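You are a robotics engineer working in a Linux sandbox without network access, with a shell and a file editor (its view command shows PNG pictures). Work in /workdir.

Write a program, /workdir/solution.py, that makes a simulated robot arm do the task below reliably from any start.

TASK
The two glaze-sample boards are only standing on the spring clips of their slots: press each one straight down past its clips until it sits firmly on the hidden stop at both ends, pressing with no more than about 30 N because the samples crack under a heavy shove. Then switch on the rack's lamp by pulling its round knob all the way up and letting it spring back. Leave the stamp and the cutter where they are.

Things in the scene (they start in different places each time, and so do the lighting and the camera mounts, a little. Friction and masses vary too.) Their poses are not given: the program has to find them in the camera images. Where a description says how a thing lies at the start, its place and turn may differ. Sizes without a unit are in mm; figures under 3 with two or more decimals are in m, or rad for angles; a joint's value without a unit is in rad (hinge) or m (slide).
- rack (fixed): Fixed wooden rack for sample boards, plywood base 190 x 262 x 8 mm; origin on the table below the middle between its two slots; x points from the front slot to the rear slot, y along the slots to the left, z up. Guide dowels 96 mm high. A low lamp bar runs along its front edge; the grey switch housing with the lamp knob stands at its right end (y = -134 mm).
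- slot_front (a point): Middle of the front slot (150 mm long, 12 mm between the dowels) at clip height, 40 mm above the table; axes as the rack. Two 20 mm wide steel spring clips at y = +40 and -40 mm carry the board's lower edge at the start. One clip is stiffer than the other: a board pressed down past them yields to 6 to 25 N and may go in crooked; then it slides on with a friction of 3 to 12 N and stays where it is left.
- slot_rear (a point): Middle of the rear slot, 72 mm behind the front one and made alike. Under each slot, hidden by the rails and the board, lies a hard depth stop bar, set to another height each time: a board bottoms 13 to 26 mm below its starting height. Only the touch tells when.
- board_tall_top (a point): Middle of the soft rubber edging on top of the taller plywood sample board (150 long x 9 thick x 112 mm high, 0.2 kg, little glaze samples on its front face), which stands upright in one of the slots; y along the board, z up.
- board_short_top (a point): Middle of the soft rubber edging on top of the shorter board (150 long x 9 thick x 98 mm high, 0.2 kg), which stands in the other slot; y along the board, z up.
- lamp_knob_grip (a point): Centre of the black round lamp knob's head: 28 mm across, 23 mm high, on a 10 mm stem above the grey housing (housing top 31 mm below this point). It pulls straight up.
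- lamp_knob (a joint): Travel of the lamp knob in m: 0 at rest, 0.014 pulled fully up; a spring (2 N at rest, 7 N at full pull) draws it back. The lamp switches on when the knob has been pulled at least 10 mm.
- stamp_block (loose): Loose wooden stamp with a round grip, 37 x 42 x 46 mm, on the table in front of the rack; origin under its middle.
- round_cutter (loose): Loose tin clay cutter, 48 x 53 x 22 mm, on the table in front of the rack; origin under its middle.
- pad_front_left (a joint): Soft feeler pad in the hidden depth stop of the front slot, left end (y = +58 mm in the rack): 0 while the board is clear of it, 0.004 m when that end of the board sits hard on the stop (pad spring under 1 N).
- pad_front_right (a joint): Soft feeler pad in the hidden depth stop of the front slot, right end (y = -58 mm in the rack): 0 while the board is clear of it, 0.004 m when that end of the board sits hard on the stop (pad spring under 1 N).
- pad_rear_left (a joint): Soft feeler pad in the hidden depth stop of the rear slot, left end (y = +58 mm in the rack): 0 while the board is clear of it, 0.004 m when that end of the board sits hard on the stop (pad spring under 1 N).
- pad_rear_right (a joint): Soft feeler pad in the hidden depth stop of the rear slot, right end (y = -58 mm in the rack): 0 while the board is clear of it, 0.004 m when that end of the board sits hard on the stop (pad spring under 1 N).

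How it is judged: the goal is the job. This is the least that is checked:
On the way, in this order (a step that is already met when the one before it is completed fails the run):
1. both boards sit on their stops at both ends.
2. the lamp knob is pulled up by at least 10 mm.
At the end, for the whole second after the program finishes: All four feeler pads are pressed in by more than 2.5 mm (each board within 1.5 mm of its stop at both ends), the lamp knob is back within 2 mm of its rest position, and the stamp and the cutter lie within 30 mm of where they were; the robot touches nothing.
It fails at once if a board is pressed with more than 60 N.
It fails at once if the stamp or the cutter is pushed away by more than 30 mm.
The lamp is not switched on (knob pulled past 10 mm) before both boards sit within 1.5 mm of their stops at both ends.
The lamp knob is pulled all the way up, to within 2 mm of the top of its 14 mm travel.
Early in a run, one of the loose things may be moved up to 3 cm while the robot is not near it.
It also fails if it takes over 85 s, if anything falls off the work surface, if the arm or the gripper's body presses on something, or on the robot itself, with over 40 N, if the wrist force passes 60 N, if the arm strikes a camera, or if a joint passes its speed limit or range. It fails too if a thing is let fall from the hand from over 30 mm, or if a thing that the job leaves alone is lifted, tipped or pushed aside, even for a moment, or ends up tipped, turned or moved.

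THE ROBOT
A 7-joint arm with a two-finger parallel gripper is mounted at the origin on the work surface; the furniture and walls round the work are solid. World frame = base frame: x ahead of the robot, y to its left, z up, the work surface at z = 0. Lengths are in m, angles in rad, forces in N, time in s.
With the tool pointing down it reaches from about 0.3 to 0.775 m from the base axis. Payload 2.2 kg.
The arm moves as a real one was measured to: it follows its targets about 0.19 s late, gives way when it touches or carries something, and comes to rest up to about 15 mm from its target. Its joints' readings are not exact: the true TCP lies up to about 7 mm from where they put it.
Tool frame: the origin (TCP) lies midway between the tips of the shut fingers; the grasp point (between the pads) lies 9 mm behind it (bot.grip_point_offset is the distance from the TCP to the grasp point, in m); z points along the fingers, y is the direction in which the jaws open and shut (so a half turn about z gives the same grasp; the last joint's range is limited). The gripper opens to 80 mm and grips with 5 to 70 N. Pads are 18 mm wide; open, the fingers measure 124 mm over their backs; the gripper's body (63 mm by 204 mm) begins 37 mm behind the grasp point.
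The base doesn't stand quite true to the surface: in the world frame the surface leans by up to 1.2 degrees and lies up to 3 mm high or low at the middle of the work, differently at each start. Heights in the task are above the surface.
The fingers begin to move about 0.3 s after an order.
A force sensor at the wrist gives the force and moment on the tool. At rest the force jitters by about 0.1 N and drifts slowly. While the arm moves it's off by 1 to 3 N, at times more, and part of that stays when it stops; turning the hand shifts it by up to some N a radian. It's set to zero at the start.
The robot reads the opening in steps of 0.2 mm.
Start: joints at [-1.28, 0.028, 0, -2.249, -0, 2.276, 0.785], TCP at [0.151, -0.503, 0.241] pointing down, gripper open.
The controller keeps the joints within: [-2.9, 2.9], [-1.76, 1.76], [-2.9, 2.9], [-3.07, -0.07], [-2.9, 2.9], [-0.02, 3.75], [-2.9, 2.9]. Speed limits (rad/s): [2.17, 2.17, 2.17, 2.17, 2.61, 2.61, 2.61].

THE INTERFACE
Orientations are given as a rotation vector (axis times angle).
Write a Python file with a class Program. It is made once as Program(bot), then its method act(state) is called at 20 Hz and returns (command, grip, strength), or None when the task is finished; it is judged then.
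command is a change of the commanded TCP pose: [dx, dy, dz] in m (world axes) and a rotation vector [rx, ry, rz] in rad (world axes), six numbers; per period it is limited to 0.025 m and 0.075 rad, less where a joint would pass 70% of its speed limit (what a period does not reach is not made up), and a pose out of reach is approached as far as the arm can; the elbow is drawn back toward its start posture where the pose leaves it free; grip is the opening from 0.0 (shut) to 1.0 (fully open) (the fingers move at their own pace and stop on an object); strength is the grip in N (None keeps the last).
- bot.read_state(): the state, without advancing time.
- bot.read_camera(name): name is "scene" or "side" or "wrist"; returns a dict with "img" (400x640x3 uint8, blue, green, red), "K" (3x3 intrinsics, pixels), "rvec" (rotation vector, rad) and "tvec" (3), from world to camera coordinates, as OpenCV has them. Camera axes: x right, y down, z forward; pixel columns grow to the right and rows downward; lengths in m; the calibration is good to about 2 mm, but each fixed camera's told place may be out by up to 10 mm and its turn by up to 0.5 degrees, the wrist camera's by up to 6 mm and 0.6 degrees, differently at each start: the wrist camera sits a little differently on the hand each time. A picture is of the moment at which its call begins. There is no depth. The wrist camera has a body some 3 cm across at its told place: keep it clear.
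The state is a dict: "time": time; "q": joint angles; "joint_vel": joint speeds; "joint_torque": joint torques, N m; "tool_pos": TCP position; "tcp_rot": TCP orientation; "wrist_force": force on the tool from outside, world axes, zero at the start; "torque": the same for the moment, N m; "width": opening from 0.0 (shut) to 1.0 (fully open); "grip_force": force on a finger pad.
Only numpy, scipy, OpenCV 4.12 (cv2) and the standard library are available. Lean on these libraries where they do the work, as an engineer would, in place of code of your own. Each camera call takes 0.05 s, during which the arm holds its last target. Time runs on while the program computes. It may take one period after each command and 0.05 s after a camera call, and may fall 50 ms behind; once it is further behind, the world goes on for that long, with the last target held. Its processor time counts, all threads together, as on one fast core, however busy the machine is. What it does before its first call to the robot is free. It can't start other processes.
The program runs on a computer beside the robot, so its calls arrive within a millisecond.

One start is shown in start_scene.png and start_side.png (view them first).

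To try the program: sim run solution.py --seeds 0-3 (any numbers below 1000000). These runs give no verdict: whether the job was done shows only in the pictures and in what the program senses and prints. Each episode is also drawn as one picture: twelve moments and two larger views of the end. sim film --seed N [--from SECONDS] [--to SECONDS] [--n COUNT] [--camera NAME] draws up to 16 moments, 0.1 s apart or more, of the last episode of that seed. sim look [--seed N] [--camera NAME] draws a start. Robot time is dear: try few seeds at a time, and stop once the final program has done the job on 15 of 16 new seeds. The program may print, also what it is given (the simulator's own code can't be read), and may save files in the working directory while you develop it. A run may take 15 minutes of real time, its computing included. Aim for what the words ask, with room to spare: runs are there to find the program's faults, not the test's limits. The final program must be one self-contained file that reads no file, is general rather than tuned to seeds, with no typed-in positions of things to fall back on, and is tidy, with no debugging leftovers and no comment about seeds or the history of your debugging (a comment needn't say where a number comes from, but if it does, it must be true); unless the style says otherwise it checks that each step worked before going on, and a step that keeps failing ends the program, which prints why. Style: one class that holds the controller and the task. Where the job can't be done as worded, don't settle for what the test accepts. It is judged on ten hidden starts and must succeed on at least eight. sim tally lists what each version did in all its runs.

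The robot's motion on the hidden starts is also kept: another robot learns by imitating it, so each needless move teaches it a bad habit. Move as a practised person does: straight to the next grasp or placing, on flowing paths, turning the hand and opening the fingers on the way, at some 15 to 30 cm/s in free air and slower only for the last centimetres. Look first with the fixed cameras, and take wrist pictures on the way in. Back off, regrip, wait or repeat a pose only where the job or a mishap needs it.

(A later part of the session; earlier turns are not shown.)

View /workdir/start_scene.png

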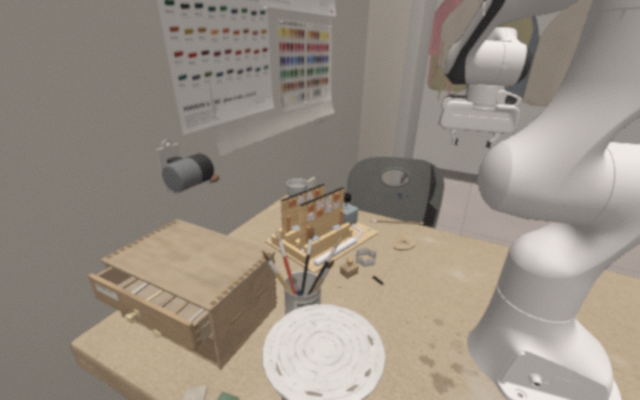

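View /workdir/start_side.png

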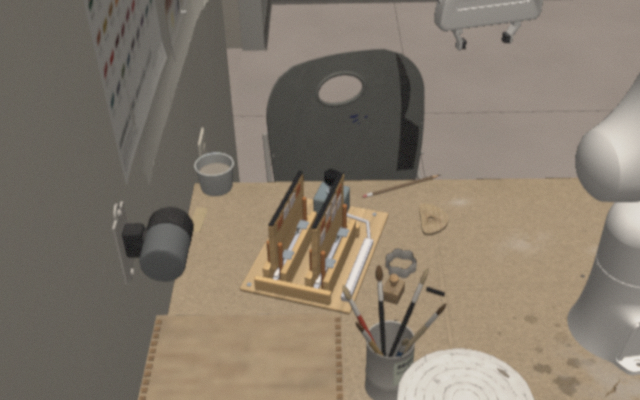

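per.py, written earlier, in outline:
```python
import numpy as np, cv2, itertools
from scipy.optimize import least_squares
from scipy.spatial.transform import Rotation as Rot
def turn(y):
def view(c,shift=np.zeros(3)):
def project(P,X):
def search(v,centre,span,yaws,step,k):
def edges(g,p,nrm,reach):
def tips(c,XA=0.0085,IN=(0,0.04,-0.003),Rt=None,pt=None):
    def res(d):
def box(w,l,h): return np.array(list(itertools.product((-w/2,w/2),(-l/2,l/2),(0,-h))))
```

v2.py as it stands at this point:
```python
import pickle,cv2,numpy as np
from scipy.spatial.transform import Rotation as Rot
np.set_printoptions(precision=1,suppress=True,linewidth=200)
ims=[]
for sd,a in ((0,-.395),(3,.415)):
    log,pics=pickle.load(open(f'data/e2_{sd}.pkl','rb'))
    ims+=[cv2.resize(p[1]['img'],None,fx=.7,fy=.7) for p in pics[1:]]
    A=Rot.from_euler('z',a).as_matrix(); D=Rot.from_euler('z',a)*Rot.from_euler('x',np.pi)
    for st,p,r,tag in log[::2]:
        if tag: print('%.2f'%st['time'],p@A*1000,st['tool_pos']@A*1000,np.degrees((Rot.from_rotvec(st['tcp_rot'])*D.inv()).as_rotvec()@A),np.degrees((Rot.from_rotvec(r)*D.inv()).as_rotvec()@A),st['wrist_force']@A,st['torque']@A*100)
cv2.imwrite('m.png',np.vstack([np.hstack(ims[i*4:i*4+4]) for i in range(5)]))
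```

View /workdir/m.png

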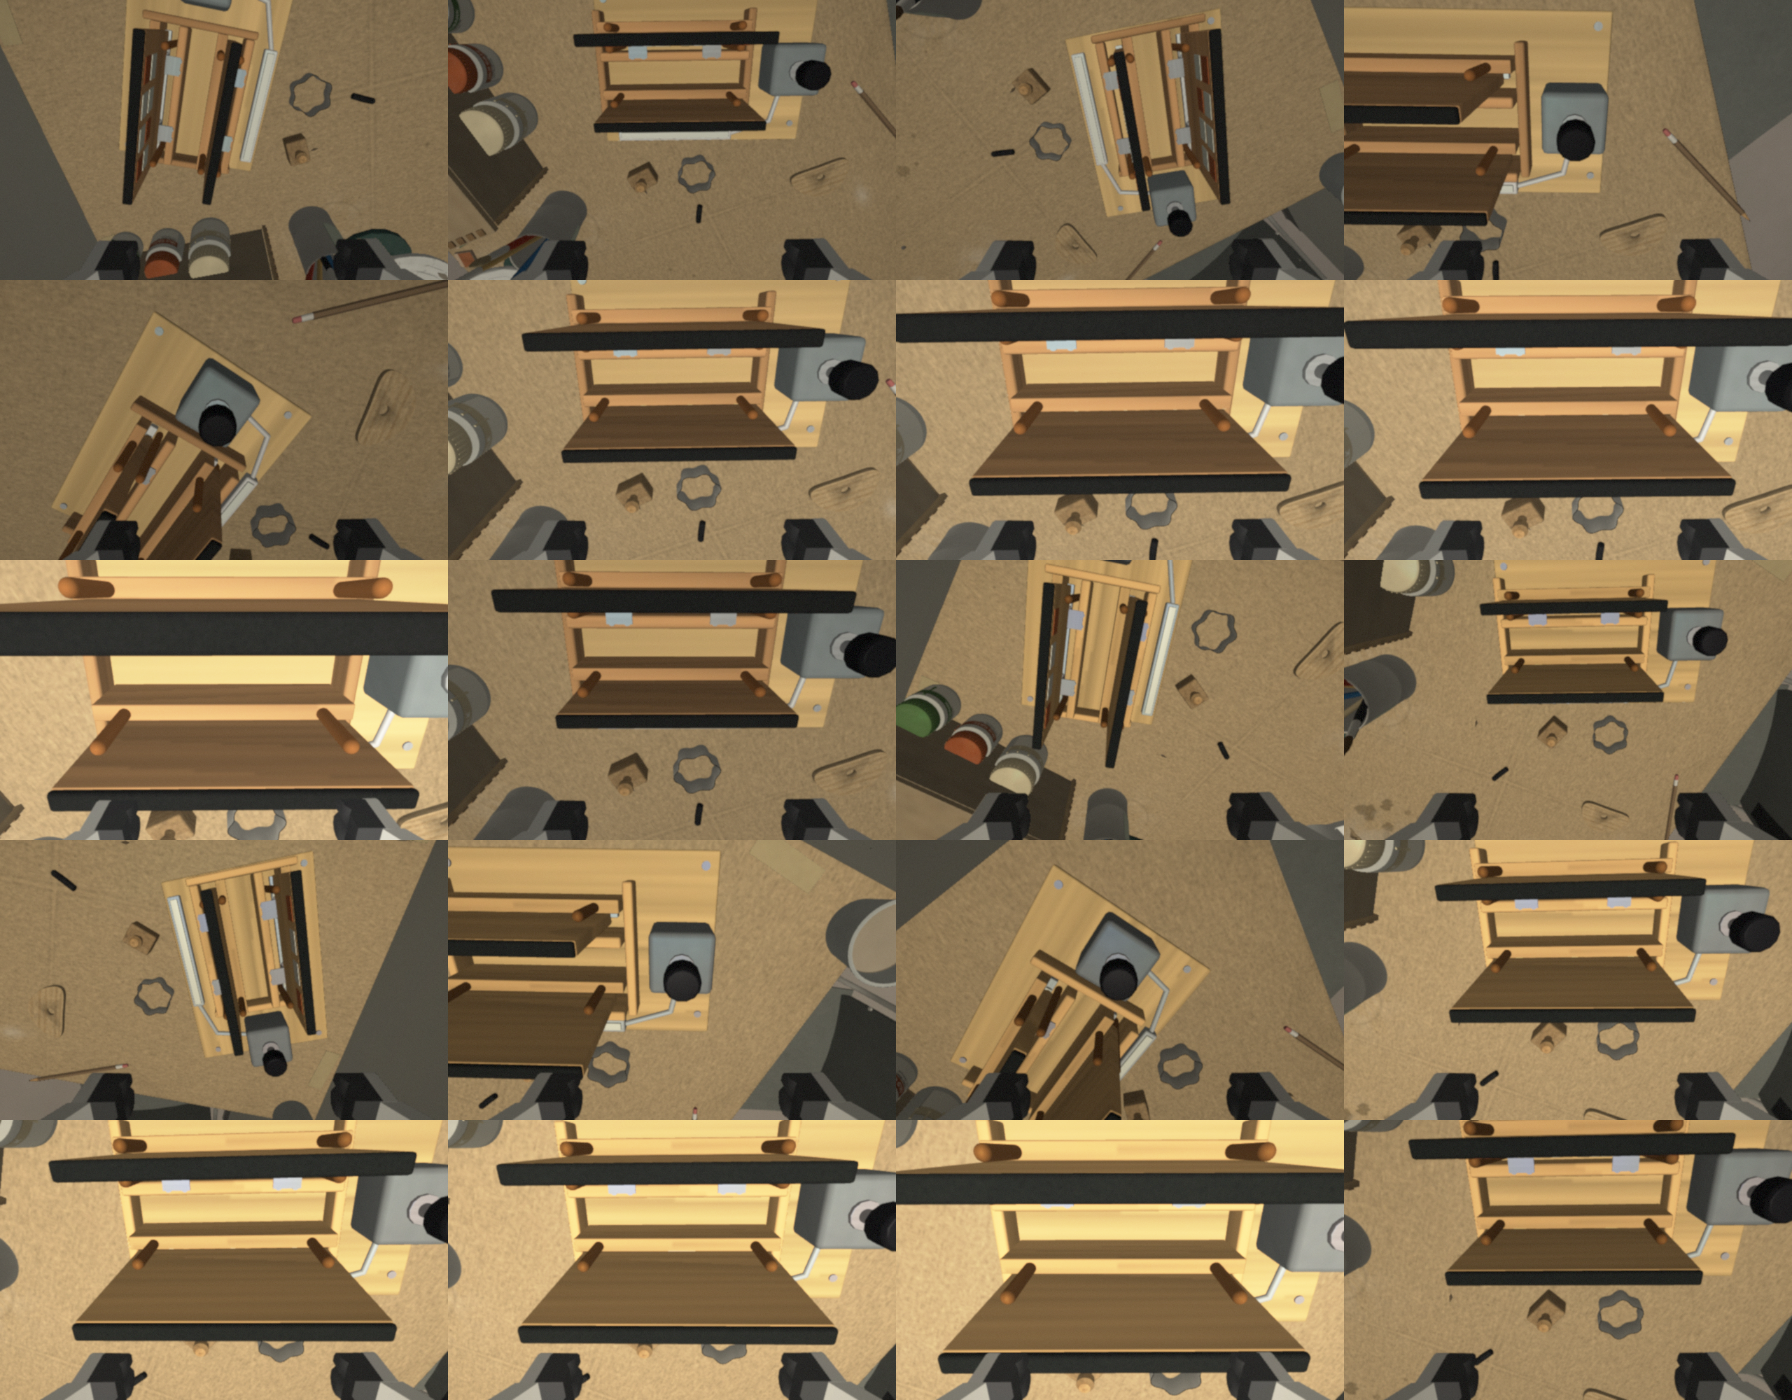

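```bash
cd /workdir; cat > t3.py <<'E'
from per import *
import pickle
np.set_printoptions(precision=2,suppress=True,linewidth=200)
def pts(v,verts,pose,reach):
    g,P,_=v
    place=lambda X,p:project(P,X@turn(p[3]).T+p[:3])
    uv=place(verts,pose); h=cv2.convexHull(uv.astype(np.float32),returnPoints=False).ravel()
    I=[];N=[]
    for i,j in zip(h,np.roll(h,-1)):
        d=uv[j]-uv[i]; L=np.linalg.norm(d); n=int(np.clip(L/3,1,16))
        for t in (np.arange(n)+1)/(n+1): I.append((i,j,t)); N.append([d[1]/L,-d[0]/L])
    I=np.array(I);N=np.array(N)
    W=np.zeros((len(I),len(verts))); W[np.arange(len(I)),I[:,0].astype(int)]=1-I[:,2]; W[np.arange(len(I)),I[:,1].astype(int)]=I[:,2]
    p=place(W@verts,pose); off,rise=edges(g,p,N,reach); ok=(rise>.15)&(p>3).all(1)&(p<[636,325]).all(1)
    return W[ok],N[ok],(p+off[:,None]*N)[ok]
def knob(r,r2,h2): return np.array([(q*np.cos(t),q*np.sin(t),z) for t in a for q,z in ((r2,-.0115),(r,-h2),(r,h2),(r2,.0115))])
for sd,f,r,sh in ((0,(.4553,-.1267,.148,-.395),(.5235,-.152,.163,-.396),(.002,-.0023,-.0023)),(3,(.4885,-.12,.1557,.412),(.5551,-.09,.143,.42),(.0049,-.0005,.0005))):
    log,pics=pickle.load(open(f'data/e2_{sd}.pkl','rb'))
    st,c=pics[0]; print('tips',tips(c,Rt=Rot.from_rotvec(st['tcp_rot']).as_matrix(),pt=st['tool_pos'])[1:])
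    use=pics[1:9]; 
    k=(np.array(f)+r)/2; k[:3]+=turn(k[3])@[0,-.134,-.055]
    x=np.r_[f,r,k[:3],sh,0,0,0,.008,.15,.003,.0135,.012,.009]; x0=x.copy()
    def model(x,st,c):
        R=cv2.Rodrigues(np.array(c['rvec']))[0]; Rt=Rot.from_rotvec(st['tcp_rot']).as_matrix()
        C=-R.T@np.ravel(c['tvec'])+Rt@x[11:14]; R=Rot.from_rotvec(x[14:17]).as_matrix()@R
        return np.array(c['K'])@np.c_[R,-R@C]
    bodies=lambda x:[(box(*x[17:20]),x[:4]),(box(*x[17:20]),x[4:8]),(knob(*x[20:23]),np.r_[x[8:11],0])]
    G=[view(c)[0] for st,c in use]
    for reach in (14,12,8,6,4,3,3):
        O=[[pts((g,model(x,st,c),0),V,p,reach) for V,p in bodies(x)] for g,(st,c) in zip(G,use)]
        def res(x):
            out=[];B=bodies(x)
            for o,(st,c) in zip(O,use):
                P=model(x,st,c)
                for (W,N,e),(V,p) in zip(o,B): out.append(((project(P,W@V@turn(p[3]).T+p[:3])-e)*N).sum(1))
            return np.r_[np.concatenate(out),(x-x0)[14:17]/.005,(x-x0)[17:]/(.0001 if reach>5 else .002)]
        s=least_squares(res,x,loss='cauchy',x_scale=1e-3,f_scale=1 if reach<6 else 3); x=s.x
    print(sd,'front',x[:4]*1e3,'rear',x[4:8]*1e3,'\n knob in rack',turn(x[3]).T@(x[8:11]-(x[:3]+x[4:7])/2)*1e3+[0,0,145],'\n shift',x[11:14]*1e3,np.degrees(x[14:17]),'dims',x[17:]*1e3,np.median(abs(s.fun)))
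    st,c=pics[0]; P=model(x,st,c); Rt=Rot.from_rotvec(st['tcp_rot']).as_matrix()
    for q in ((.0085,-.045,0),(.0025,-.045,0),(0,-.04,-.003),(0,.04,-.003),(-.0035,-.04,0),(-.0035,.04,0)): print(q,project(P,st['tool_pos']+Rt@q))
    print('front in rack axes',turn(-.395 if sd==0 else .415).T@x[:3]*1e3)
    F=np.array([l[0]['wrist_force'] for l in log if l[3]]);T=np.array([l[0]['torque'] for l in log if l[3]]); A=turn(x[3]);F=F@A;T=T@A
    print(np.linalg.lstsq(np.c_[F[:,0],F[:,2],np.ones(len(F))],T[:,1],rcond=None)[0]*1e3)
E
python3 t3.py
```

```text
tips (array([199., 344., 481., 321.]), array([ -0.01, -11.4 ,   0.01,  11.42]), array([ 0., -0.,  0.]))
0 front [ 459.56 -128.07  138.97 -406.84] rear [ 527.14 -155.19  152.86 -415.57] 
 knob in rack [  -1.22 -133.48   88.44] 
 shift [7.37 3.09 7.96] [ 0.5   1.09 -0.88] dims [  8.58 151.28   1.38  13.29  11.12   8.17] 0.49623380594115574
(0.0085, -0.045, 0) [163.1  356.96]
(0.0025, -0.045, 0) [166.68 374.02]
(0, -0.04, -0.003) [182.5  389.44]
(0, 0.04, -0.003) [479.38 387.24]
(-0.0035, -0.04, 0) [187.76 390.26]
(-0.0035, 0.04, 0) [473.75 388.15]
front in rack axes [473.45  58.63 138.97]
[-178.85    2.92  -68.91]
tips (array([191., 334., 473., 333.]), array([-0.  , -0.41,  0.  ,  0.41]), array([ 0., -0.,  0.]))
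3 front [ 485.25 -121.85  158.67  402.9 ] rear [551.65 -93.09 147.15 403.78] 
 knob in rack [   1.83 -134.7    91.08] 
 shift [-2.01  5.17 -2.26] [-0.76  1.26 -0.55] dims [  8.44 149.22   1.33  13.17  11.29   8.12] 0.49709297792809637
(0.0085, -0.045, 0) [163.56 313.56]
(0.0025, -0.045, 0) [166.7  330.95]
(0, -0.04, -0.003) [181.58 344.97]
(0, 0.04, -0.003) [464.76 344.22]
(-0.0035, -0.04, 0) [186.58 347.67]
(-0.0035, 0.04, 0) [459.94 346.98]
front in rack axes [ 394.93 -307.15  158.67]
[-181.01    2.55  -28.4 ]
```

```bash
cd /workdir; cat > t3b.py <<'E'
s=open('t3.py').read()
s=s.replace("x=np.r_[f,r,k[:3],sh,0,0,0,.008,.15,.003,.0135,.012,.009]","x=np.r_[f,r,k[:3],sh,0,0,0,.008,.15,.003,.0135,.012,.009,np.zeros(2+6*6)]; GRP=[0,0,0,1,1,2,3,3]; zc={0:.1468,3:.1568}[sd]; ob={0:(199,344,477),3:(191,333.5,473)}[sd]")
s=s.replace("def model(x,st,c):","def model(x,st,c,plain=False):")
s=s.replace("        return np.array(c['K'])@np.c_[R,-R@C]","""        if not plain:
            gi=GRP[[u[1] is c for u in use].index(True)]; q=x[25+6*gi:31+6*gi]*(gi!=3)
            E=Rot.from_rotvec(q[3:]).as_matrix(); C=st['tool_pos']+E@(C-st['tool_pos'])+q[:3]; R=R@E.T
            E=Rot.from_rotvec([x[23],x[24],0]).as_matrix(); C=x[:3]+E@(C-x[:3]); R=R@E.T
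        return np.array(c['K'])@np.c_[R,-R@C]""")
s=s.replace("(x-x0)[17:]/(.0001 if reach>5 else .002)]","(x-x0)[17:23]/np.array([1,.1,1,1,1,1])/(.0001 if reach>5 else .002),x[23:25]/.02,x[25:]/np.tile([.001]*3+[.002]*3,6),np.repeat((x[2]-zc)/.0005,5),np.repeat(project(model(x,*pics[0],True),pics[0][0]['tool_pos'])[0]-(ob[0]+ob[2])/2,5)]")
s=s.replace("P=model(x,st,c); Rt","P=model(x,st,c,True); Rt").replace("x[17:]*1e3","x[17:23]*1e3,np.degrees(x[23:25]),x[25:43]*1e3")
exec(s)
E
python3 t3b.py
```

```text
tips (array([199., 344., 481., 321.]), array([ -0.01, -11.4 ,   0.01,  11.42]), array([ 0., -0.,  0.]))
0 front [ 458.98 -126.45  146.79 -398.07] rear [ 526.72 -151.4   161.84 -397.24] 
 knob in rack [   0.87 -133.39   90.7 ] 
 shift [ 4.02 -2.68  0.3 ] [-0.23 -0.26 -0.2 ] dims [  8.45 149.99   1.48  13.32  10.9    7.69] [-0.28  0.23] [-1.07  1.95  0.97  6.61 -6.55  2.42  2.08  0.69  0.76  3.45 -0.82  4.35 -0.09  0.93  0.36  2.37 -1.11  0.5 ] 0.2679455379092558
(0.0085, -0.045, 0) [178.82 333.02]
(0.0025, -0.045, 0) [181.45 350.08]
(0, -0.04, -0.003) [197.01 364.51]
(0, 0.04, -0.003) [479.54 362.84]
(-0.0035, -0.04, 0) [201.12 366.4 ]
(-0.0035, 0.04, 0) [473.83 364.78]
front in rack axes [472.29  59.91 146.79]
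[-178.86    2.78  -69.54]
tips (array([191., 334., 473., 333.]), array([-0.  , -0.41,  0.  ,  0.41]), array([ 0., -0.,  0.]))
3 front [ 485.13 -119.31  156.79  417.06] rear [551.14 -89.56 142.53 418.26] 
 knob in rack [   0.18 -135.36   90.94] 
 shift [ 0.38 -0.59 -0.19] [-0.28 -0.09 -0.17] dims [  8.36 149.98   1.87  13.31  11.05   7.65] [0.11 1.91] [-0.32  1.31  0.89  8.79 -0.66  2.22  1.66  0.66  1.07  8.62 -0.51 -0.18  0.07  0.93  0.36  1.86  1.12  0.47] 0.2690857831287617
(0.0085, -0.045, 0) [171.43 321.52]
(0.0025, -0.045, 0) [174.23 338.93]
(0, -0.04, -0.003) [189.73 353.31]
(0, 0.04, -0.003) [474.67 352.09]
(-0.0035, -0.04, 0) [194.16 355.62]
(-0.0035, 0.04, 0) [469.12 354.44]
front in rack axes [ 395.85 -304.79  156.79]
[-181.05    2.76  -28.54]
```

```bash
cd /workdir; cat > solution.py <<'E'
"""Seat the two glaze-sample boards on their stops, then pull the lamp knob.

The side camera finds the rack from the boards' black edgings; wrist pictures taken
on the way in refine each target. A board is pressed with both open fingertips, one
over each clip, which keeps it level. Pressing and pulling are force controlled.
"""
import itertools
from collections import deque

import cv2
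import numpy as np
from scipy.optimize import least_squares
from scipy.spatial.transform import Rotation

# Rack, in its own frame (m).
SLOT_X = {"front": -0.036, "rear": 0.036}
TALL_TOP, SHORT_TOP = 0.152, 0.138
BOARD_LENGTH = 0.150
MIN_SINK, MAX_SINK = 0.010, 0.030        # plausible way from the clips to the stop
KNOB_CENTRE = np.array([0.0, -0.134, 0.091])
KNOB_TRAVEL = 0.014

# Corners of the black bodies whose outlines are fitted, about their reference points.
EDGING = np.array(list(itertools.product(
    (-0.0042, 0.0042), (-BOARD_LENGTH / 2, BOARD_LENGTH / 2), (0.0, -0.0017))))
KNOB = np.array([(r * np.cos(a), r * np.sin(a), z)
                 for a in np.linspace(0, 2 * np.pi, 20, endpoint=False)
                 for r, z in ((0.011, -0.0115), (0.0134, -0.0077),
                              (0.0134, 0.0077), (0.011, 0.0115))])

# Hand, in the tool frame (m): points on the outline of the open finger at +y.
TIP_EDGE = np.array([0.0042, 0.045, 0.0])
PAD_EDGE = np.array([0.0, 0.040, -0.0013])
SENSOR_LEVER = 0.18                      # from the TCP back to the force sensor
FULL_OPENING = 0.080

# Arm.
PERIOD = 0.05
LAG = 0.24                               # from a command to the reading that shows it
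STIFFNESS, TURN_STIFFNESS = 700.0, 30.0  # N/m, N m/rad
CRUISE, CREEP = 0.27, 0.04               # m/s
ACCELERATION, BRAKING = 0.6, 0.35        # m/s^2
UNLOAD_TIME = 0.4

# Forces (N).
TOUCH_FORCE = 2.5
CLIP_FORCE, SEAT_FORCE = 28.0, 26.0
PULL_FORCE, GRIP_FORCE = 14.0, 45.0
BUMP_FORCE = 15.0

KNOB_OPENING = 0.052
KNOB_SWING = np.radians(16)              # keeps the hand's body off the tall board
TRIES = 3
UP = np.array([0.0, 0.0, 1.0])


class Program:
    """Controller and task. Steps are generators that yield one command a period.

    The commanded pose is the sum of a reference (where the hand should be), a trim
    (cancels the arm's resting error) and a load (the offset that makes a force).
    Poses of things are (x, y, z, yaw) in the world frame.
    """

    def __init__(self, bot):
        self.bot = bot
        self.state = None
        self.dt = PERIOD
        self.ref, self.yaw = None, None
        self.sent_pos, self.sent_rot = None, None
        self.trim, self.load, self.tare = np.zeros(6), np.zeros(6), np.zeros(6)
        self.past_refs = deque(maxlen=12)
        self.past_wrenches = deque(maxlen=5)
        self.opening = FULL_OPENING
        self.mount_shift = np.zeros(3)   # wrist camera's true place, in its told frame
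        self.tip_row = None              # picture row at which the fingers begin
        self.things = {}
        self.seen = set()                # things the wrist camera has located
        self.clip_height = {}
        self.script = self._task()

    def act(self, state):
        if self.state is not None:
            self.dt = float(np.clip(state["time"] - self.state["time"], PERIOD, 2 * PERIOD))
        self.state = state
        self.pos = np.array(state["tool_pos"])
        self.rot = Rotation.from_rotvec(state["tcp_rot"])
        self.past_wrenches.append(np.r_[state["wrist_force"], state["torque"]])
        try:
            return next(self.script, None)
        except RuntimeError as failure:
            print(f"Stopped: {failure}")
            return None

    # ------------------------------------------------------------------ task

    def _task(self):
        self.ref, self.sent_pos, self.sent_rot = self.pos.copy(), self.pos.copy(), self.rot
        tool_x = self.rot.apply([1, 0, 0])
        self.yaw = np.arctan2(tool_x[1], tool_x[0])
        self._find_rack()
        self._calibrate_wrist_camera()
        for slot in SLOT_X:
            yield from self._insist(f"seating the {slot} board", self._seat_board, slot)
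        yield from self._insist("pulling the lamp knob", self._pull_knob)
        yield from self._rise(0.06)
        if not self._knob_at_rest():
            raise RuntimeError("the lamp knob is not seen back at rest")
        print("Done: both boards are seated and the lamp knob was pulled and let go.")

    def _insist(self, what, step, *args):
        """Run a step, which returns None or what went wrong, until it works."""
        for _ in range(TRIES):
            fault = yield from step(*args)
            if fault is None:
                return
            print(f"Trouble {what}: {fault}")
            yield from self._rise(max(TALL_TOP + 0.06 - self.pos[2], 0.01))
        raise RuntimeError(f"{what} failed {TRIES} times")

    def _seat_board(self, slot):
        if not self.seen:
            yield from self._travel(lambda: self.things[slot] + [0, 0, 0.035, 0],
                                    lift=0.0, drop=0.17, look=self._survey(slot))
        else:
            lift = max(self.things[slot][2] + 0.045 - self.ref[2], 0.0)
            yield from self._travel(lambda: self.things[slot] + [0, 0, 0.018, 0],
                                    lift=lift, drop=0.03, look=self._sight(slot, EDGING))
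        if slot not in self.seen:
            return "the wrist camera does not find it"
        board = self.things[slot]
        touched = yield from self._descend(board, overrun=0.012)
        if not touched:
            return "the fingers did not meet it"
        self.clip_height.setdefault(slot, self.pos[2])
        fault = yield from self._press(self.clip_height[slot])
        if fault is None:
            print(f"The {slot} board sank {1e3 * (self.clip_height[slot] - self.pos[2]):.1f} mm"
                  f" and holds {self._wrench()[2]:.1f} N.")
        board[2] = max(self.pos[2], self.clip_height[slot] - MAX_SINK)
        return fault

    def _press(self, clip_height):
        """Push the board through its clips until it stands under a centred load."""
        along = self._turn(self.yaw)[:, 1]
        across = self._turn(self.yaw)[:, 0]
        heights, steps = deque(maxlen=6), deque(maxlen=4)
        deadline = self.state["time"] + 8.0
        while self.state["time"] < deadline:
            wrench = self._wrench()
            force, moment = wrench[2], wrench[3:] @ across
            sink = clip_height - self.pos[2]
            heights.append(self.pos[2])
            if sink > MAX_SINK or abs((self.pos - self.ref) @ across) > 0.008:
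                return "the fingers slid off it"
            if sink > MIN_SINK:
                still = len(heights) == heights.maxlen and np.ptp(heights) < 0.0003
                if still and force > SEAT_FORCE - 1.5 and abs(moment) < 0.010 * force:
                    return None
                # Rolling with the moment shares the load between the two ends.
                self.load[3:] += 0.15 * moment / TURN_STIFFNESS * across
            self.load[3:] += 0.1 * (self._turn_error() @ along) * along
            self._bear(-(SEAT_FORCE if sink > MIN_SINK else CLIP_FORCE), steps)
            yield self._command()
        return f"it stuck {1e3 * sink:.0f} mm down under {force:.0f} N"

    def _pull_knob(self):
        front, rear = self.things["front"], self.things["rear"]
        if "knob" not in self.things:
            middle = (front + rear) / 2
            middle[2] = np.mean(list(self.clip_height.values())) - (TALL_TOP + SHORT_TOP) / 2
            self.things["knob"] = middle + np.r_[self._turn(middle[3]) @ KNOB_CENTRE, 0]
        swing = KNOB_SWING if rear[2] > front[2] else -KNOB_SWING
        lift = max(max(front[2], rear[2]) + 0.055 - self.ref[2], 0.0)
        yield from self._travel(lambda: self.things["knob"] + [0, 0, 0.028, swing],
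                                lift=lift, drop=0.075, look=self._sight("knob", KNOB),
                                opening=KNOB_OPENING)
        if "knob" not in self.seen:
            return "the wrist camera does not find it"
        if (yield from self._descend(self.things["knob"] + [0, 0, -0.005, swing])):
            return "the fingers landed on something"
        fault = yield from self._grip()
        if fault is None:
            fault = yield from self._pull()
        yield from self._let_go()
        return fault

    def _grip(self):
        self.opening = 0.0
        deadline = self.state["time"] + 1.5
        while self.state["grip_force"] < GRIP_FORCE / 2 and self.state["time"] < deadline:
            self._comply()
            yield self._command()
        width = self.state["width"] * FULL_OPENING
        return None if 0.021 < width < 0.033 else f"the fingers shut to {1e3 * width:.0f} mm"

    def _pull(self):
        """Lift the knob until it stands at its upper stop, well above the spring force."""
        start = self.pos[2]
        heights, steps = deque(maxlen=5), deque(maxlen=4)
        deadline = self.state["time"] + 5.0
        while self.state["time"] < deadline:
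            rise, force = self.pos[2] - start, -self._wrench()[2]
            heights.append(rise)
            if rise > KNOB_TRAVEL + 0.008:
                return "it slipped out of the fingers"
            if rise > KNOB_TRAVEL - 0.003 and force > PULL_FORCE - 2 and np.ptp(heights) < 0.0004:
                print(f"The knob rose {1e3 * rise:.1f} mm and holds {force:.1f} N.")
                return None
            self._bear(PULL_FORCE, steps)
            yield self._command()
        return f"it stuck {1e3 * rise:.0f} mm up under {force:.0f} N"

    def _let_go(self):
        """Open the fingers while easing the pull, so that the hand does not jump."""
        self.opening = KNOB_OPENING
        self._rebase()
        deadline = self.state["time"] + 1.0
        while self.state["width"] * FULL_OPENING < 0.033 and self.state["time"] < deadline:
            self.load *= 0.8
            yield self._command()

    # ---------------------------------------------------------------- motion

    def _travel(self, goal, lift, drop, look=(), opening=FULL_OPENING, end_speed=CREEP):
        """Follow an arc to goal(), which may shift as `look` works through its pictures.

        The arc leaves upward (`lift`) and arrives downward (`drop`).
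        """
        self._rebase()
        start, start_yaw, start_load = self.ref.copy(), self.yaw, self.load.copy()
        start_time, look = self.state["time"], iter(look)
        unloading = UNLOAD_TIME if start_load[2] < -0.01 else 0.0
        grid = np.linspace(0, 1, 80)
        basis = np.c_[(1 - grid) ** 3, 3 * grid * (1 - grid) ** 2,
                      3 * grid ** 2 * (1 - grid), grid ** 3]
        aim, done, speed = goal(), 0.0, 0.0
        while done < 1.0:
            elapsed = self.state["time"] - start_time
            self.load = start_load * max(1 - (elapsed + PERIOD) / UNLOAD_TIME, 0.0)
            if elapsed > UNLOAD_TIME + LAG and np.linalg.norm(self._wrench()[:3]) > BUMP_FORCE:
                raise RuntimeError("the hand ran into something")
            aim = aim + 0.3 * (goal() - aim)
            leave = start + lift * UP if lift else start + (aim[:3] - start) * [0.3, 0.3, 0]
            path = basis @ np.array([start, leave, aim[:3] + drop * UP, aim[:3]])
            way = np.r_[0, np.cumsum(np.linalg.norm(np.diff(path, axis=0), axis=1))]
            if elapsed >= 0.6 * unloading:
                speed = min(CRUISE, speed + ACCELERATION * self.dt,
                            np.sqrt(end_speed ** 2 + 2 * BRAKING * way[-1] * (1 - done)))
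                done = min(done + speed * self.dt / way[-1], 1.0)
            self.ref = np.array([np.interp(done * way[-1], way, axis) for axis in path.T])
            turned = np.clip((done - 0.05) / 0.8, 0, 1)
            self.yaw = start_yaw + (aim[3] - start_yaw) * turned ** 2 * (3 - 2 * turned)
            if done > 0.15:
                self.opening = opening
            if elapsed > unloading + LAG:
                self._track()
            yield self._command()
            next(look, None)
        for _ in look:
            self._track()
            yield self._command()

    def _rise(self, height):
        goal = np.r_[self.pos + height * UP, self.yaw]
        yield from self._travel(lambda: goal, lift=height / 3, drop=-height / 3,
                                opening=self.opening, end_speed=0.01)
        for _ in range(round(LAG / PERIOD)):
            yield self._command()

    def _descend(self, goal, overrun=0.0):
        """Creep down to goal, or up to `overrun` past it. True if something was touched."""
        floor = goal[2] - overrun
        self.tare = np.median(self.past_wrenches, axis=0)
        deadline = self.state["time"] + 4.0
        while self.state["time"] < deadline:
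            gap = self.pos[2] - goal[2]
            if self._wrench()[2] > TOUCH_FORCE:
                return True
            if gap > 0.008:
                self.tare = np.median(self.past_wrenches, axis=0)
            if self.pos[2] < floor + 0.002:
                break
            self.ref[:2] += 0.4 * (goal[:2] - self.ref[:2])
            self.yaw += 0.4 * (goal[3] - self.yaw)
            aside = np.linalg.norm(self.pos[:2] - goal[:2])
            pace = np.clip((0.003 + 0.25 * max(gap - 0.008, 0) - aside) / 0.0015, 0.15, 1.0)
            self.ref[2] = max(self.ref[2] - pace * CREEP * self.dt, floor)
            self._track()
            yield self._command()
        return False

    def _track(self):
        """Integrate the error from the delayed reference, mainly while moving slowly."""
        if len(self.past_refs) < self.past_refs.maxlen:
            return
        past = np.array(self.past_refs)
        due = np.array([np.interp(self.state["time"] - LAG, past[:, 0], column)
                        for column in past[:, 1:].T])
        moved = np.r_[self.ref, self.yaw] - due
        speed = np.linalg.norm(moved * [1, 1, 0.4, 0.1]) / LAG
        error = np.r_[due[:3] - self.pos, (self._downward(due[3]) * self.rot.inv()).as_rotvec()]
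        self.trim += 0.13 / (1 + (speed / 0.05) ** 2) * error
        self.trim = np.clip(self.trim, *np.outer([-1, 1], [0.02] * 3 + [0.06] * 3))

    def _bear(self, force, steps):
        """Work toward exerting `force` upward; `steps` are the moves not yet felt."""
        expected = -self._wrench()[2] + STIFFNESS * sum(steps)
        steps.append(np.clip(0.3 * (force - expected) / STIFFNESS, -0.0025, 0.0025))
        self.load[2] += steps[-1]
        self._comply()

    def _comply(self):
        """Hold the place sideways, giving way to side forces."""
        self.load[:2] += 0.1 * (self.ref - self.pos)[:2] + 0.15 * self._wrench()[:2] / STIFFNESS

    def _rebase(self):
        """Put the reference at the hand's height without changing the command."""
        self.load[2] += self.ref[2] - self.pos[2]
        self.ref[2] = self.pos[2]

    def _command(self):
        offset = self.trim + self.load
        step = self.ref + offset[:3] - self.sent_pos
        step *= 0.024 / max(np.linalg.norm(step), 0.024)
        target = Rotation.from_rotvec(offset[3:]) * self._downward(self.yaw)
        turn = (target * self.sent_rot.inv()).as_rotvec()
        turn *= 0.07 / max(np.linalg.norm(turn), 0.07)
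        self.sent_pos = self.sent_pos + step
        self.sent_rot = Rotation.from_rotvec(turn) * self.sent_rot
        self.past_refs.append(np.r_[self.state["time"], self.ref, self.yaw])
        return np.r_[step, turn], self.opening / FULL_OPENING, GRIP_FORCE

    def _wrench(self):
        """Outside force and moment about the TCP, in world axes."""
        wrench = self.past_wrenches[-1] - self.tare
        lever = self.rot.apply([0, 0, SENSOR_LEVER])
        return np.r_[wrench[:3], wrench[3:] - np.cross(lever, wrench[:3])]

    def _turn_error(self):
        return (self._downward(self.yaw) * self.rot.inv()).as_rotvec()

    @staticmethod
    def _downward(yaw):
        return Rotation.from_euler("xz", [np.pi, yaw])

    @staticmethod
    def _turn(yaw):
        cos, sin = np.cos(yaw), np.sin(yaw)
        return np.array([[cos, -sin, 0], [sin, cos, 0], [0, 0, 1]])

    # ---------------------------------------------------------------- vision

    def _find_rack(self):
        """Search all that the side camera sees at the height of the boards' tops."""
        for _ in range(TRIES):
            picture = self._picture("side")
            plane = picture["P"] @ np.array([[1, 0, 0], [0, 1, 0], [0, 0, TALL_TOP], [0, 0, 1]])
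            middle = np.linalg.solve(plane, picture["K"][:, 2])
            score, boards = self._search_boards(picture, middle[:2] / middle[2], span=0.25,
                                                yaws=np.radians(np.arange(-60, 61, 2.5)), bar=11)
            if score > 0.07:
                self.things.update(boards)
                return
        raise RuntimeError("the side camera does not find the rack")

    def _calibrate_wrist_camera(self):
        """Find the camera's true place on the hand from the open fingertips in its view."""
        picture = self._picture("wrist")
        red, centre = picture["red"], self._project(picture["P"], self.pos).astype(int)
        table = np.median(red[-60:, centre[0] - 50:centre[0] + 50])
        dark = cv2.morphologyEx((red < table - 0.62).astype(np.uint8), cv2.MORPH_OPEN,
                                np.ones((7, 7), np.uint8))
        columns, rows = [], []
        for side in (-1, 1):
            band = dark[centre[1] - 10:]
            column = centre[0] + side * np.argmax(band[:, centre[0]::side].sum(axis=0) > 10)
            inside = centre[1] - 10 + np.argmax(band[:, column])
            upward = dark[inside::-1, column + side * np.arange(8, 24)]
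            columns.append(column - side / 2)
            rows.append(inside + 0.5 - np.median(upward.argmin(axis=0)))
        # Something dark behind a finger can only make it seem to begin higher up.
        self.tip_row = np.mean(rows) if np.ptp(rows) < 5 else max(rows)
        mirror = np.array([[1, -1, 1], [1, 1, 1]])
        pads = self.pos + self.rot.apply(PAD_EDGE * mirror)
        tips = self.pos + self.rot.apply(TIP_EDGE * mirror)

        def misfit(shift):
            matrix = picture["P"] - np.c_[np.zeros((3, 3)), picture["K"] @ shift]
            return np.r_[self._project(matrix, pads)[:, 0] - columns,
                         self._project(matrix, tips)[:, 1] - self.tip_row]

        shift = least_squares(misfit, np.zeros(3), x_scale=1e-3).x
        if np.linalg.norm(shift) < 0.014:
            self.mount_shift = shift
        else:
            self.tip_row = centre[1] - 30
            print("The fingertips are not seen clearly; using the wrist camera's told place.")

    def _survey(self, slot):
        """On the way in, correct the side camera's estimate of both boards."""
        yield from self._until_over(slot, 0.045)
        for _ in range(2 * TRIES):
            picture = self._picture("wrist")
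            middle = (self.things["front"] + self.things["rear"]) / 2
            _, boards = self._search_boards(picture, middle[:2], span=0.045, bar=45,
                                            yaws=middle[3] + np.radians(np.arange(-8, 9, 2)))
            yield
            fits = {name: self._fit_outline(picture, EDGING, guess, height_doubt=0.02)
                    for name, guess in boards.items()}
            if all(fit is not None for fit in fits.values()):
                spacing = np.linalg.norm((fits["rear"] - fits["front"])[:2])
                if abs(spacing - (SLOT_X["rear"] - SLOT_X["front"])) < 0.008:
                    self.things.update(fits)
                    self.seen.update(fits)
                    return
            yield

    def _sight(self, name, corners):
        """On the way in, refine the pose of one thing."""
        yield from self._until_over(name, 0.030)
        for _ in range(TRIES):
            fit = self._fit_outline(self._picture("wrist"), corners, self.things[name],
                                    height_doubt=0.001)
            if fit is not None:
                self.things[name] = fit
                self.seen.add(name)
                return
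            yield

    def _until_over(self, name, distance):
        deadline = self.state["time"] + 6.0
        while (np.linalg.norm((self.pos - self.things[name][:3])[:2]) > distance
               and self.state["time"] < deadline):
            yield

    def _knob_at_rest(self):
        rest = self.things["knob"]
        fit = self._fit_outline(self._picture("wrist"), KNOB, rest, height_doubt=0.001)
        return fit is not None and np.linalg.norm((fit - rest)[:3]) < 0.005

    def _picture(self, name):
        """Log of the red channel, log of red over blue, and the projection matrix."""
        shot = self.bot.read_camera(name)
        logs = cv2.log(cv2.GaussianBlur(shot["img"].astype(np.float32), (0, 0), 0.7) + 10)
        blue, _, red = cv2.split(logs)
        shift = self.mount_shift if name == "wrist" else 0.0
        intrinsics = np.array(shot["K"], float)
        rotation = Rotation.from_rotvec(np.ravel(shot["rvec"])).as_matrix()
        return {"red": red, "tint": red - blue, "K": intrinsics,
                "P": intrinsics @ np.c_[rotation, np.ravel(shot["tvec"]) - shift]}

    def _search_boards(self, picture, centre, span, yaws, bar):
        """Best place for two parallel black bars, under `bar` pixels wide, near centre."""
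        kernel = np.ones((bar, bar), np.uint8)
        darker = cv2.morphologyEx(picture["red"], cv2.MORPH_BLACKHAT, kernel)
        greyer = cv2.morphologyEx(picture["tint"], cv2.MORPH_BLACKHAT, kernel)
        black = np.sqrt(np.minimum(darker, 0.8) * np.minimum(greyer, 0.4))
        cell = 0.003
        half, apart = int((span + BOARD_LENGTH / 2) / cell), round(2 * SLOT_X["rear"] / cell)
        best_score, best = -1.0, None
        for yaw in yaws:
            axes = cell * self._turn(yaw)[:, :2]
            corner = np.r_[centre, 0] - axes @ [half, half]
            bars = {}
            for top in (TALL_TOP, SHORT_TOP):
                warp = picture["P"] @ np.r_[np.c_[axes, corner + top * UP], [[0, 0, 1]]]
                plan = cv2.warpPerspective(black, warp, (2 * half + 1, 2 * half + 1),
                                           flags=cv2.INTER_LINEAR | cv2.WARP_INVERSE_MAP)
                bars[top] = cv2.blur(plan, (3, int(BOARD_LENGTH / cell) | 1),
                                     borderType=cv2.BORDER_CONSTANT)
            for front_top, rear_top in itertools.permutations(bars):
                front, rear = bars[front_top][:, :-apart], bars[rear_top][:, apart:]
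                _, score, _, (i, j) = cv2.minMaxLoc(np.minimum(front, rear) / 2 + (front + rear) / 4)
                if score > best_score:
                    best_score = score
                    best = {"front": np.r_[corner + axes @ [i, j] + front_top * UP, yaw],
                            "rear": np.r_[corner + axes @ [i + apart, j] + rear_top * UP, yaw]}
        return best_score, best

    def _fit_outline(self, picture, corners, guess, height_doubt):
        """Fit a black convex body to the edges near its guessed outline; None if it fails."""
        def pixels(points, pose):
            return self._project(picture["P"], points @ self._turn(pose[3]).T + pose[:3])

        def misfit(pose):
            return np.r_[np.sum((pixels(points[found], pose) - edges[found]) * normals[found], axis=1),
                         (pose - guess) / [0.02, 0.02, height_doubt, yaw_doubt]]

        yaw_doubt = 0.001 if corners is KNOB else 0.1
        limit = [picture["red"].shape[1] - 3, self.tip_row - 3]
        pose = guess
        for reach in (24, 14, 6, 3):
            points, normals = self._outline(corners, pixels(corners, pose))
            edges, contrast = self._edges(picture["red"], pixels(points, pose), normals, reach)
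            found = (contrast > 0.12) & np.all((edges > 2) & (edges < limit), axis=1)
            if found.sum() < 12:
                return None
            pose = least_squares(misfit, pose, x_scale=[1e-3, 1e-3, 1e-3, 1e-2], loss="soft_l1",
                                 xtol=1e-4, ftol=1e-2, max_nfev=8).x
        # The outline must be confirmed on each of its four sides.
        good = found & (np.abs(np.sum((pixels(points, pose) - edges) * normals, axis=1)) < 2.0)
        facing = np.round(np.arctan2(normals[:, 1], normals[:, 0]) / (np.pi / 2)) % 4
        confirmed = all(np.sum(good & (facing == side)) >= 3 for side in range(4))
        return pose if confirmed and good.mean() > 0.7 else None

    @staticmethod
    def _outline(corners, pixels):
        """Points of a convex body along its outline, with their outward picture normals."""
        hull = cv2.convexHull(pixels.astype(np.float32), returnPoints=False).ravel()
        points, normals = [], []
        for i, j in zip(hull, np.roll(hull, -1)):
            du, dv = pixels[j] - pixels[i]
            length = np.hypot(du, dv)
            count = int(np.clip(length / 2.5, 1, 14))
            points.append(np.linspace(corners[i], corners[j], count + 2)[1:-1])
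            normals.append(np.tile([dv / length, -du / length], (count, 1)))
        return np.vstack(points), np.vstack(normals)

    @staticmethod
    def _edges(image, pixels, normals, reach):
        """The strongest dark-to-light edge within reach along each normal, and its contrast."""
        offsets = np.arange(-reach - 1, reach + 1.1, 0.25)
        probes = (pixels[:, None] + offsets[:, None] * normals[:, None]).astype(np.float32)
        profile = cv2.remap(image, probes, None, cv2.INTER_LINEAR, borderMode=cv2.BORDER_REPLICATE)
        rise = profile[:, 8:] - profile[:, :-8]
        # An edge counts for less the lighter its inner side is than the body.
        merit = rise - 0.7 * (profile[:, :-8] - np.median(profile.min(axis=1)) - 0.4).clip(0)
        best = merit.argmax(axis=1)
        return pixels + offsets[best + 4, None] * normals, rise[np.arange(len(best)), best]

    @staticmethod
    def _project(matrix, points):
        image = points @ matrix[:, :3].T + matrix[:, 3]
        return image[..., :2] / image[..., 2:]
E
cat > off.py <<'E'
import pickle,glob,time,numpy as np,cv2
from solution import *
np.set_printoptions(precision=1,suppress=True,linewidth=200)
class B:
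    def read_camera(s,n): return s.d[n]
def mk(d):
    b=B();b.d=d;p=Program(b);p.pos=d['st']['tool_pos'];p.rot=Rotation.from_rotvec(d['st']['tcp_rot']);return p
if __name__=='__main__':
  for f in sorted(glob.glob('data/g_*.pkl')):
    p=mk(pickle.load(open(f,'rb')));t=time.process_time();p._find_rack();p._calibrate_wrist_camera()
    print(p.things['front']*1e3,p.things['rear']*1e3,p.mount_shift*1e3,p.tip_row,round(time.process_time()-t,2))
  rng=np.random.default_rng(0)
  for sd,f,r in ((0,(.459,-.1265,.1468,-.398),(.5267,-.1514,.1618,-.397)),(3,(.4851,-.1193,.1568,.417),(.5511,-.0896,.1425,.418))):
    log,pics=pickle.load(open(f'data/e2_{sd}.pkl','rb'));f=np.array(f);r=np.array(r)
    p=mk({'st':pics[0][0],'wrist':pics[0][1]});p._calibrate_wrist_camera();print(p.mount_shift*1e3,p.tip_row)
    k=(f+r)/2;k[:3]+=p._turn(k[3])@[0,-.134,-.054]
    for i in (2,4,6,7):
        p.bot.d={'wrist':pics[i][1]};pic=p._picture('wrist')
        for V,x,sig,hd in ((EDGING,f,(.003,.003,.008,.02),.02),(EDGING,r,(.003,.003,.008,.02),.02),(KNOB,k,(.003,.003,.002,0),.001)):
            t=time.process_time();o=[p._fit_outline(pic,V,x+rng.normal(size=4)*sig,hd) for _ in range(20)];t=(time.process_time()-t)/20
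            o=np.array([q-x for q in o if q is not None])*1e3
            print(i,len(V),len(o),*((o.mean(0),o.std(0)) if len(o) else ()),round(t,3))
E
python3 off.py
```

```text
[ 496.  -146.4  152.  -218.2] [ 566.3 -162.   138.  -218.2] [ 3.6 -2.8 -2.2] 338.0 0.33
[ 452.9 -111.6  138.  -392.7] [ 519.4 -139.2  152.  -392.7] [-2.3 -4.  -1.8] 342.5 0.16
[ 456.9 -122.4  138.  -174.5] [ 527.8 -134.9  152.  -174.5] [-0.9 -4.7 -4.7] 341.5 0.18
[ 480.8 -122.7  152.   392.7] [547.3 -95.1 138.  392.7] [-0.5 -0.7 -0.1] 333.0 0.15
[ 515.  -114.4  138.  -392.7] [ 581.5 -141.9  152.  -392.7] [-1.7  4.7 -3.9] 310.5 0.16
[ 509.9 -184.8  152.  -218.2] [ 580.2 -200.3  138.  -218.2] [-0.3  2.3 -6.5] 316.0 0.22
[456.6 -97.4 152.  218.2] [526.9 -81.8 138.  218.2] [ 2.  -2.1 -1.8] 336.0 0.11
[487.5 -81.  152.  130.9] [558.9 -71.6 138.  130.9] [ 1.5 -0.7 -0.9] 332.0 0.12
[ 476.3 -159.9  138.   -87.3] [ 548.  -166.2  152.   -87.3] [-2.1 -1.7  1.5] 338.25 0.11
[508.2 -59.8 138.   43.6] [580.1 -56.7 152.   43.6] [-2.6 -1.  -0.9] 333.0 0.12
[ 473.4 -102.3  152.   130.9] [544.8 -92.9 138.  130.9] [ 3.4 -2.9 -6.1] 334.0 0.14
[ 477.7  -80.5  152.  -567.2] [ 538.4 -119.1  138.  -567.2] [-1.8 -4.4 -5.6] 339.5 0.18
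[442.4 -92.  138.  -43.6] [514.4 -95.2 152.  -43.6] [-3.1 -1.6 -0.1] 336.0 0.17
[ 448.4 -130.4  138.    43.6] [ 520.3 -127.3  152.    43.6] [0.1 0.5 1.5] 330.5 0.15
[480.3 -83.3 152.   43.6] [552.2 -80.1 138.   43.6] [-1.6 -3.2 -2.2] 339.5 0.2
[ 496.7 -153.2  152.  -610.9] [ 555.6 -194.5  138.  -610.9] [ 5.2 -0.3  1.5] 333.5 0.17
[ 545.2 -137.4  138.   174.5] [ 616.1 -124.9  152.   174.5] [ 0.9 -4.4 -0.1] 346.0 0.15
[ 461.1 -148.2  152.     0. ] [ 533.1 -148.2  138.     0. ] [1.  2.  2.3] 326.0 0.16
[ 451.9 -130.8  152.  -567.2] [ 512.6 -169.4  138.  -567.2] [-1.1 -4.8  0.7] 348.5 0.14
[521.1 -87.9 152.    0. ] [593.1 -87.9 138.    0. ] [ 3.  -2.1 -3. ] 334.5 0.18
[ 505.5 -126.4  138.   -43.6] [ 577.4 -129.5  152.   -43.6] [-0.3  1.  -0.9] 326.0 0.16
[ 493.9 -178.7  138.  -130.9] [ 565.3 -188.1  152.  -130.9] [-0.5 -0.7 -0.1] 333.0 0.16
[ 448.8 -136.   152.   174.5] [ 519.7 -123.5  138.   174.5] [-1.  -2.  -5.2] 332.0 0.14
[ 548.6 -122.   138.   -43.6] [ 620.5 -125.2  152.   -43.6] [-0.6 -3.   1.9] 343.5 0.17
[-2.3 -4.  -1.8] 342.5
2 8 20 [-0.5 -1.4 -1.1  0.9] [0.  0.  0.1 0.1] 0.016
2 8 20 [ 0.1 -1.9 -0.7 -1. ] [0.  0.  0.  0.1] 0.018
2 80 20 [ 0.2 -2.  -2.5  0. ] [0.3 0.5 1.1 0. ] 0.021
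4 8 0 0.02
4 8 0 0.015
4 80 20 [-1.8  0.2 -2.8 -0. ] [0.2 0.1 0.5 0. ] 0.021
6 8 20 [-0.2 -0.1  0.1  5.7] [0.  0.  0.  0.2] 0.019
6 8 19 [ 0.  -0.4  0.2  0.8] [0.  0.  0.1 0.1] 0.02
6 80 20 [ 0.9 -0.1 -1.4 -0. ] [0.2 0.2 0.3 0. ] 0.022
7 8 14 [0.1 0.7 0.7 9.5] [0.  0.  0.  0.1] 0.021
7 8 0 0.018
7 80 0 0.023
[-0.5 -0.7 -0.1] 333.0
2 8 20 [-0.8 -3.  -1.7 -5.1] [0.  0.  0.  0.1] 0.018
2 8 20 [ 0.1 -2.9  0.5 -1. ] [0.  0.  0.  0.2] 0.019
2 80 20 [ 2.  -6.1 -0.9 -0. ] [0.1 0.6 1.1 0. ] 0.023
4 8 0 0.008
4 8 0 0.022
4 80 20 [-0.2 -3.2  0.3 -0. ] [0.1 0.1 0.4 0. ] 0.021
6 8 17 [-0.3 -1.6 -0.5 -5.6] [0.  0.  0.  0.1] 0.021
6 8 20 [ 0.2 -1.5  1.4  0.5] [0.  0.1 0.2 0.2] 0.017
6 80 20 [ 2.3 -3.3  1.1 -0. ] [0.  0.4 0.5 0. ] 0.024
7 8 19 [ 0.2 -0.7  0.  -7.4] [0.1 0.1 0.2 0.2] 0.021
7 8 12 [ 0.3 -0.5  1.9  2.2] [0.  0.  0.  0.1] 0.019
7 80 0 0.024
```

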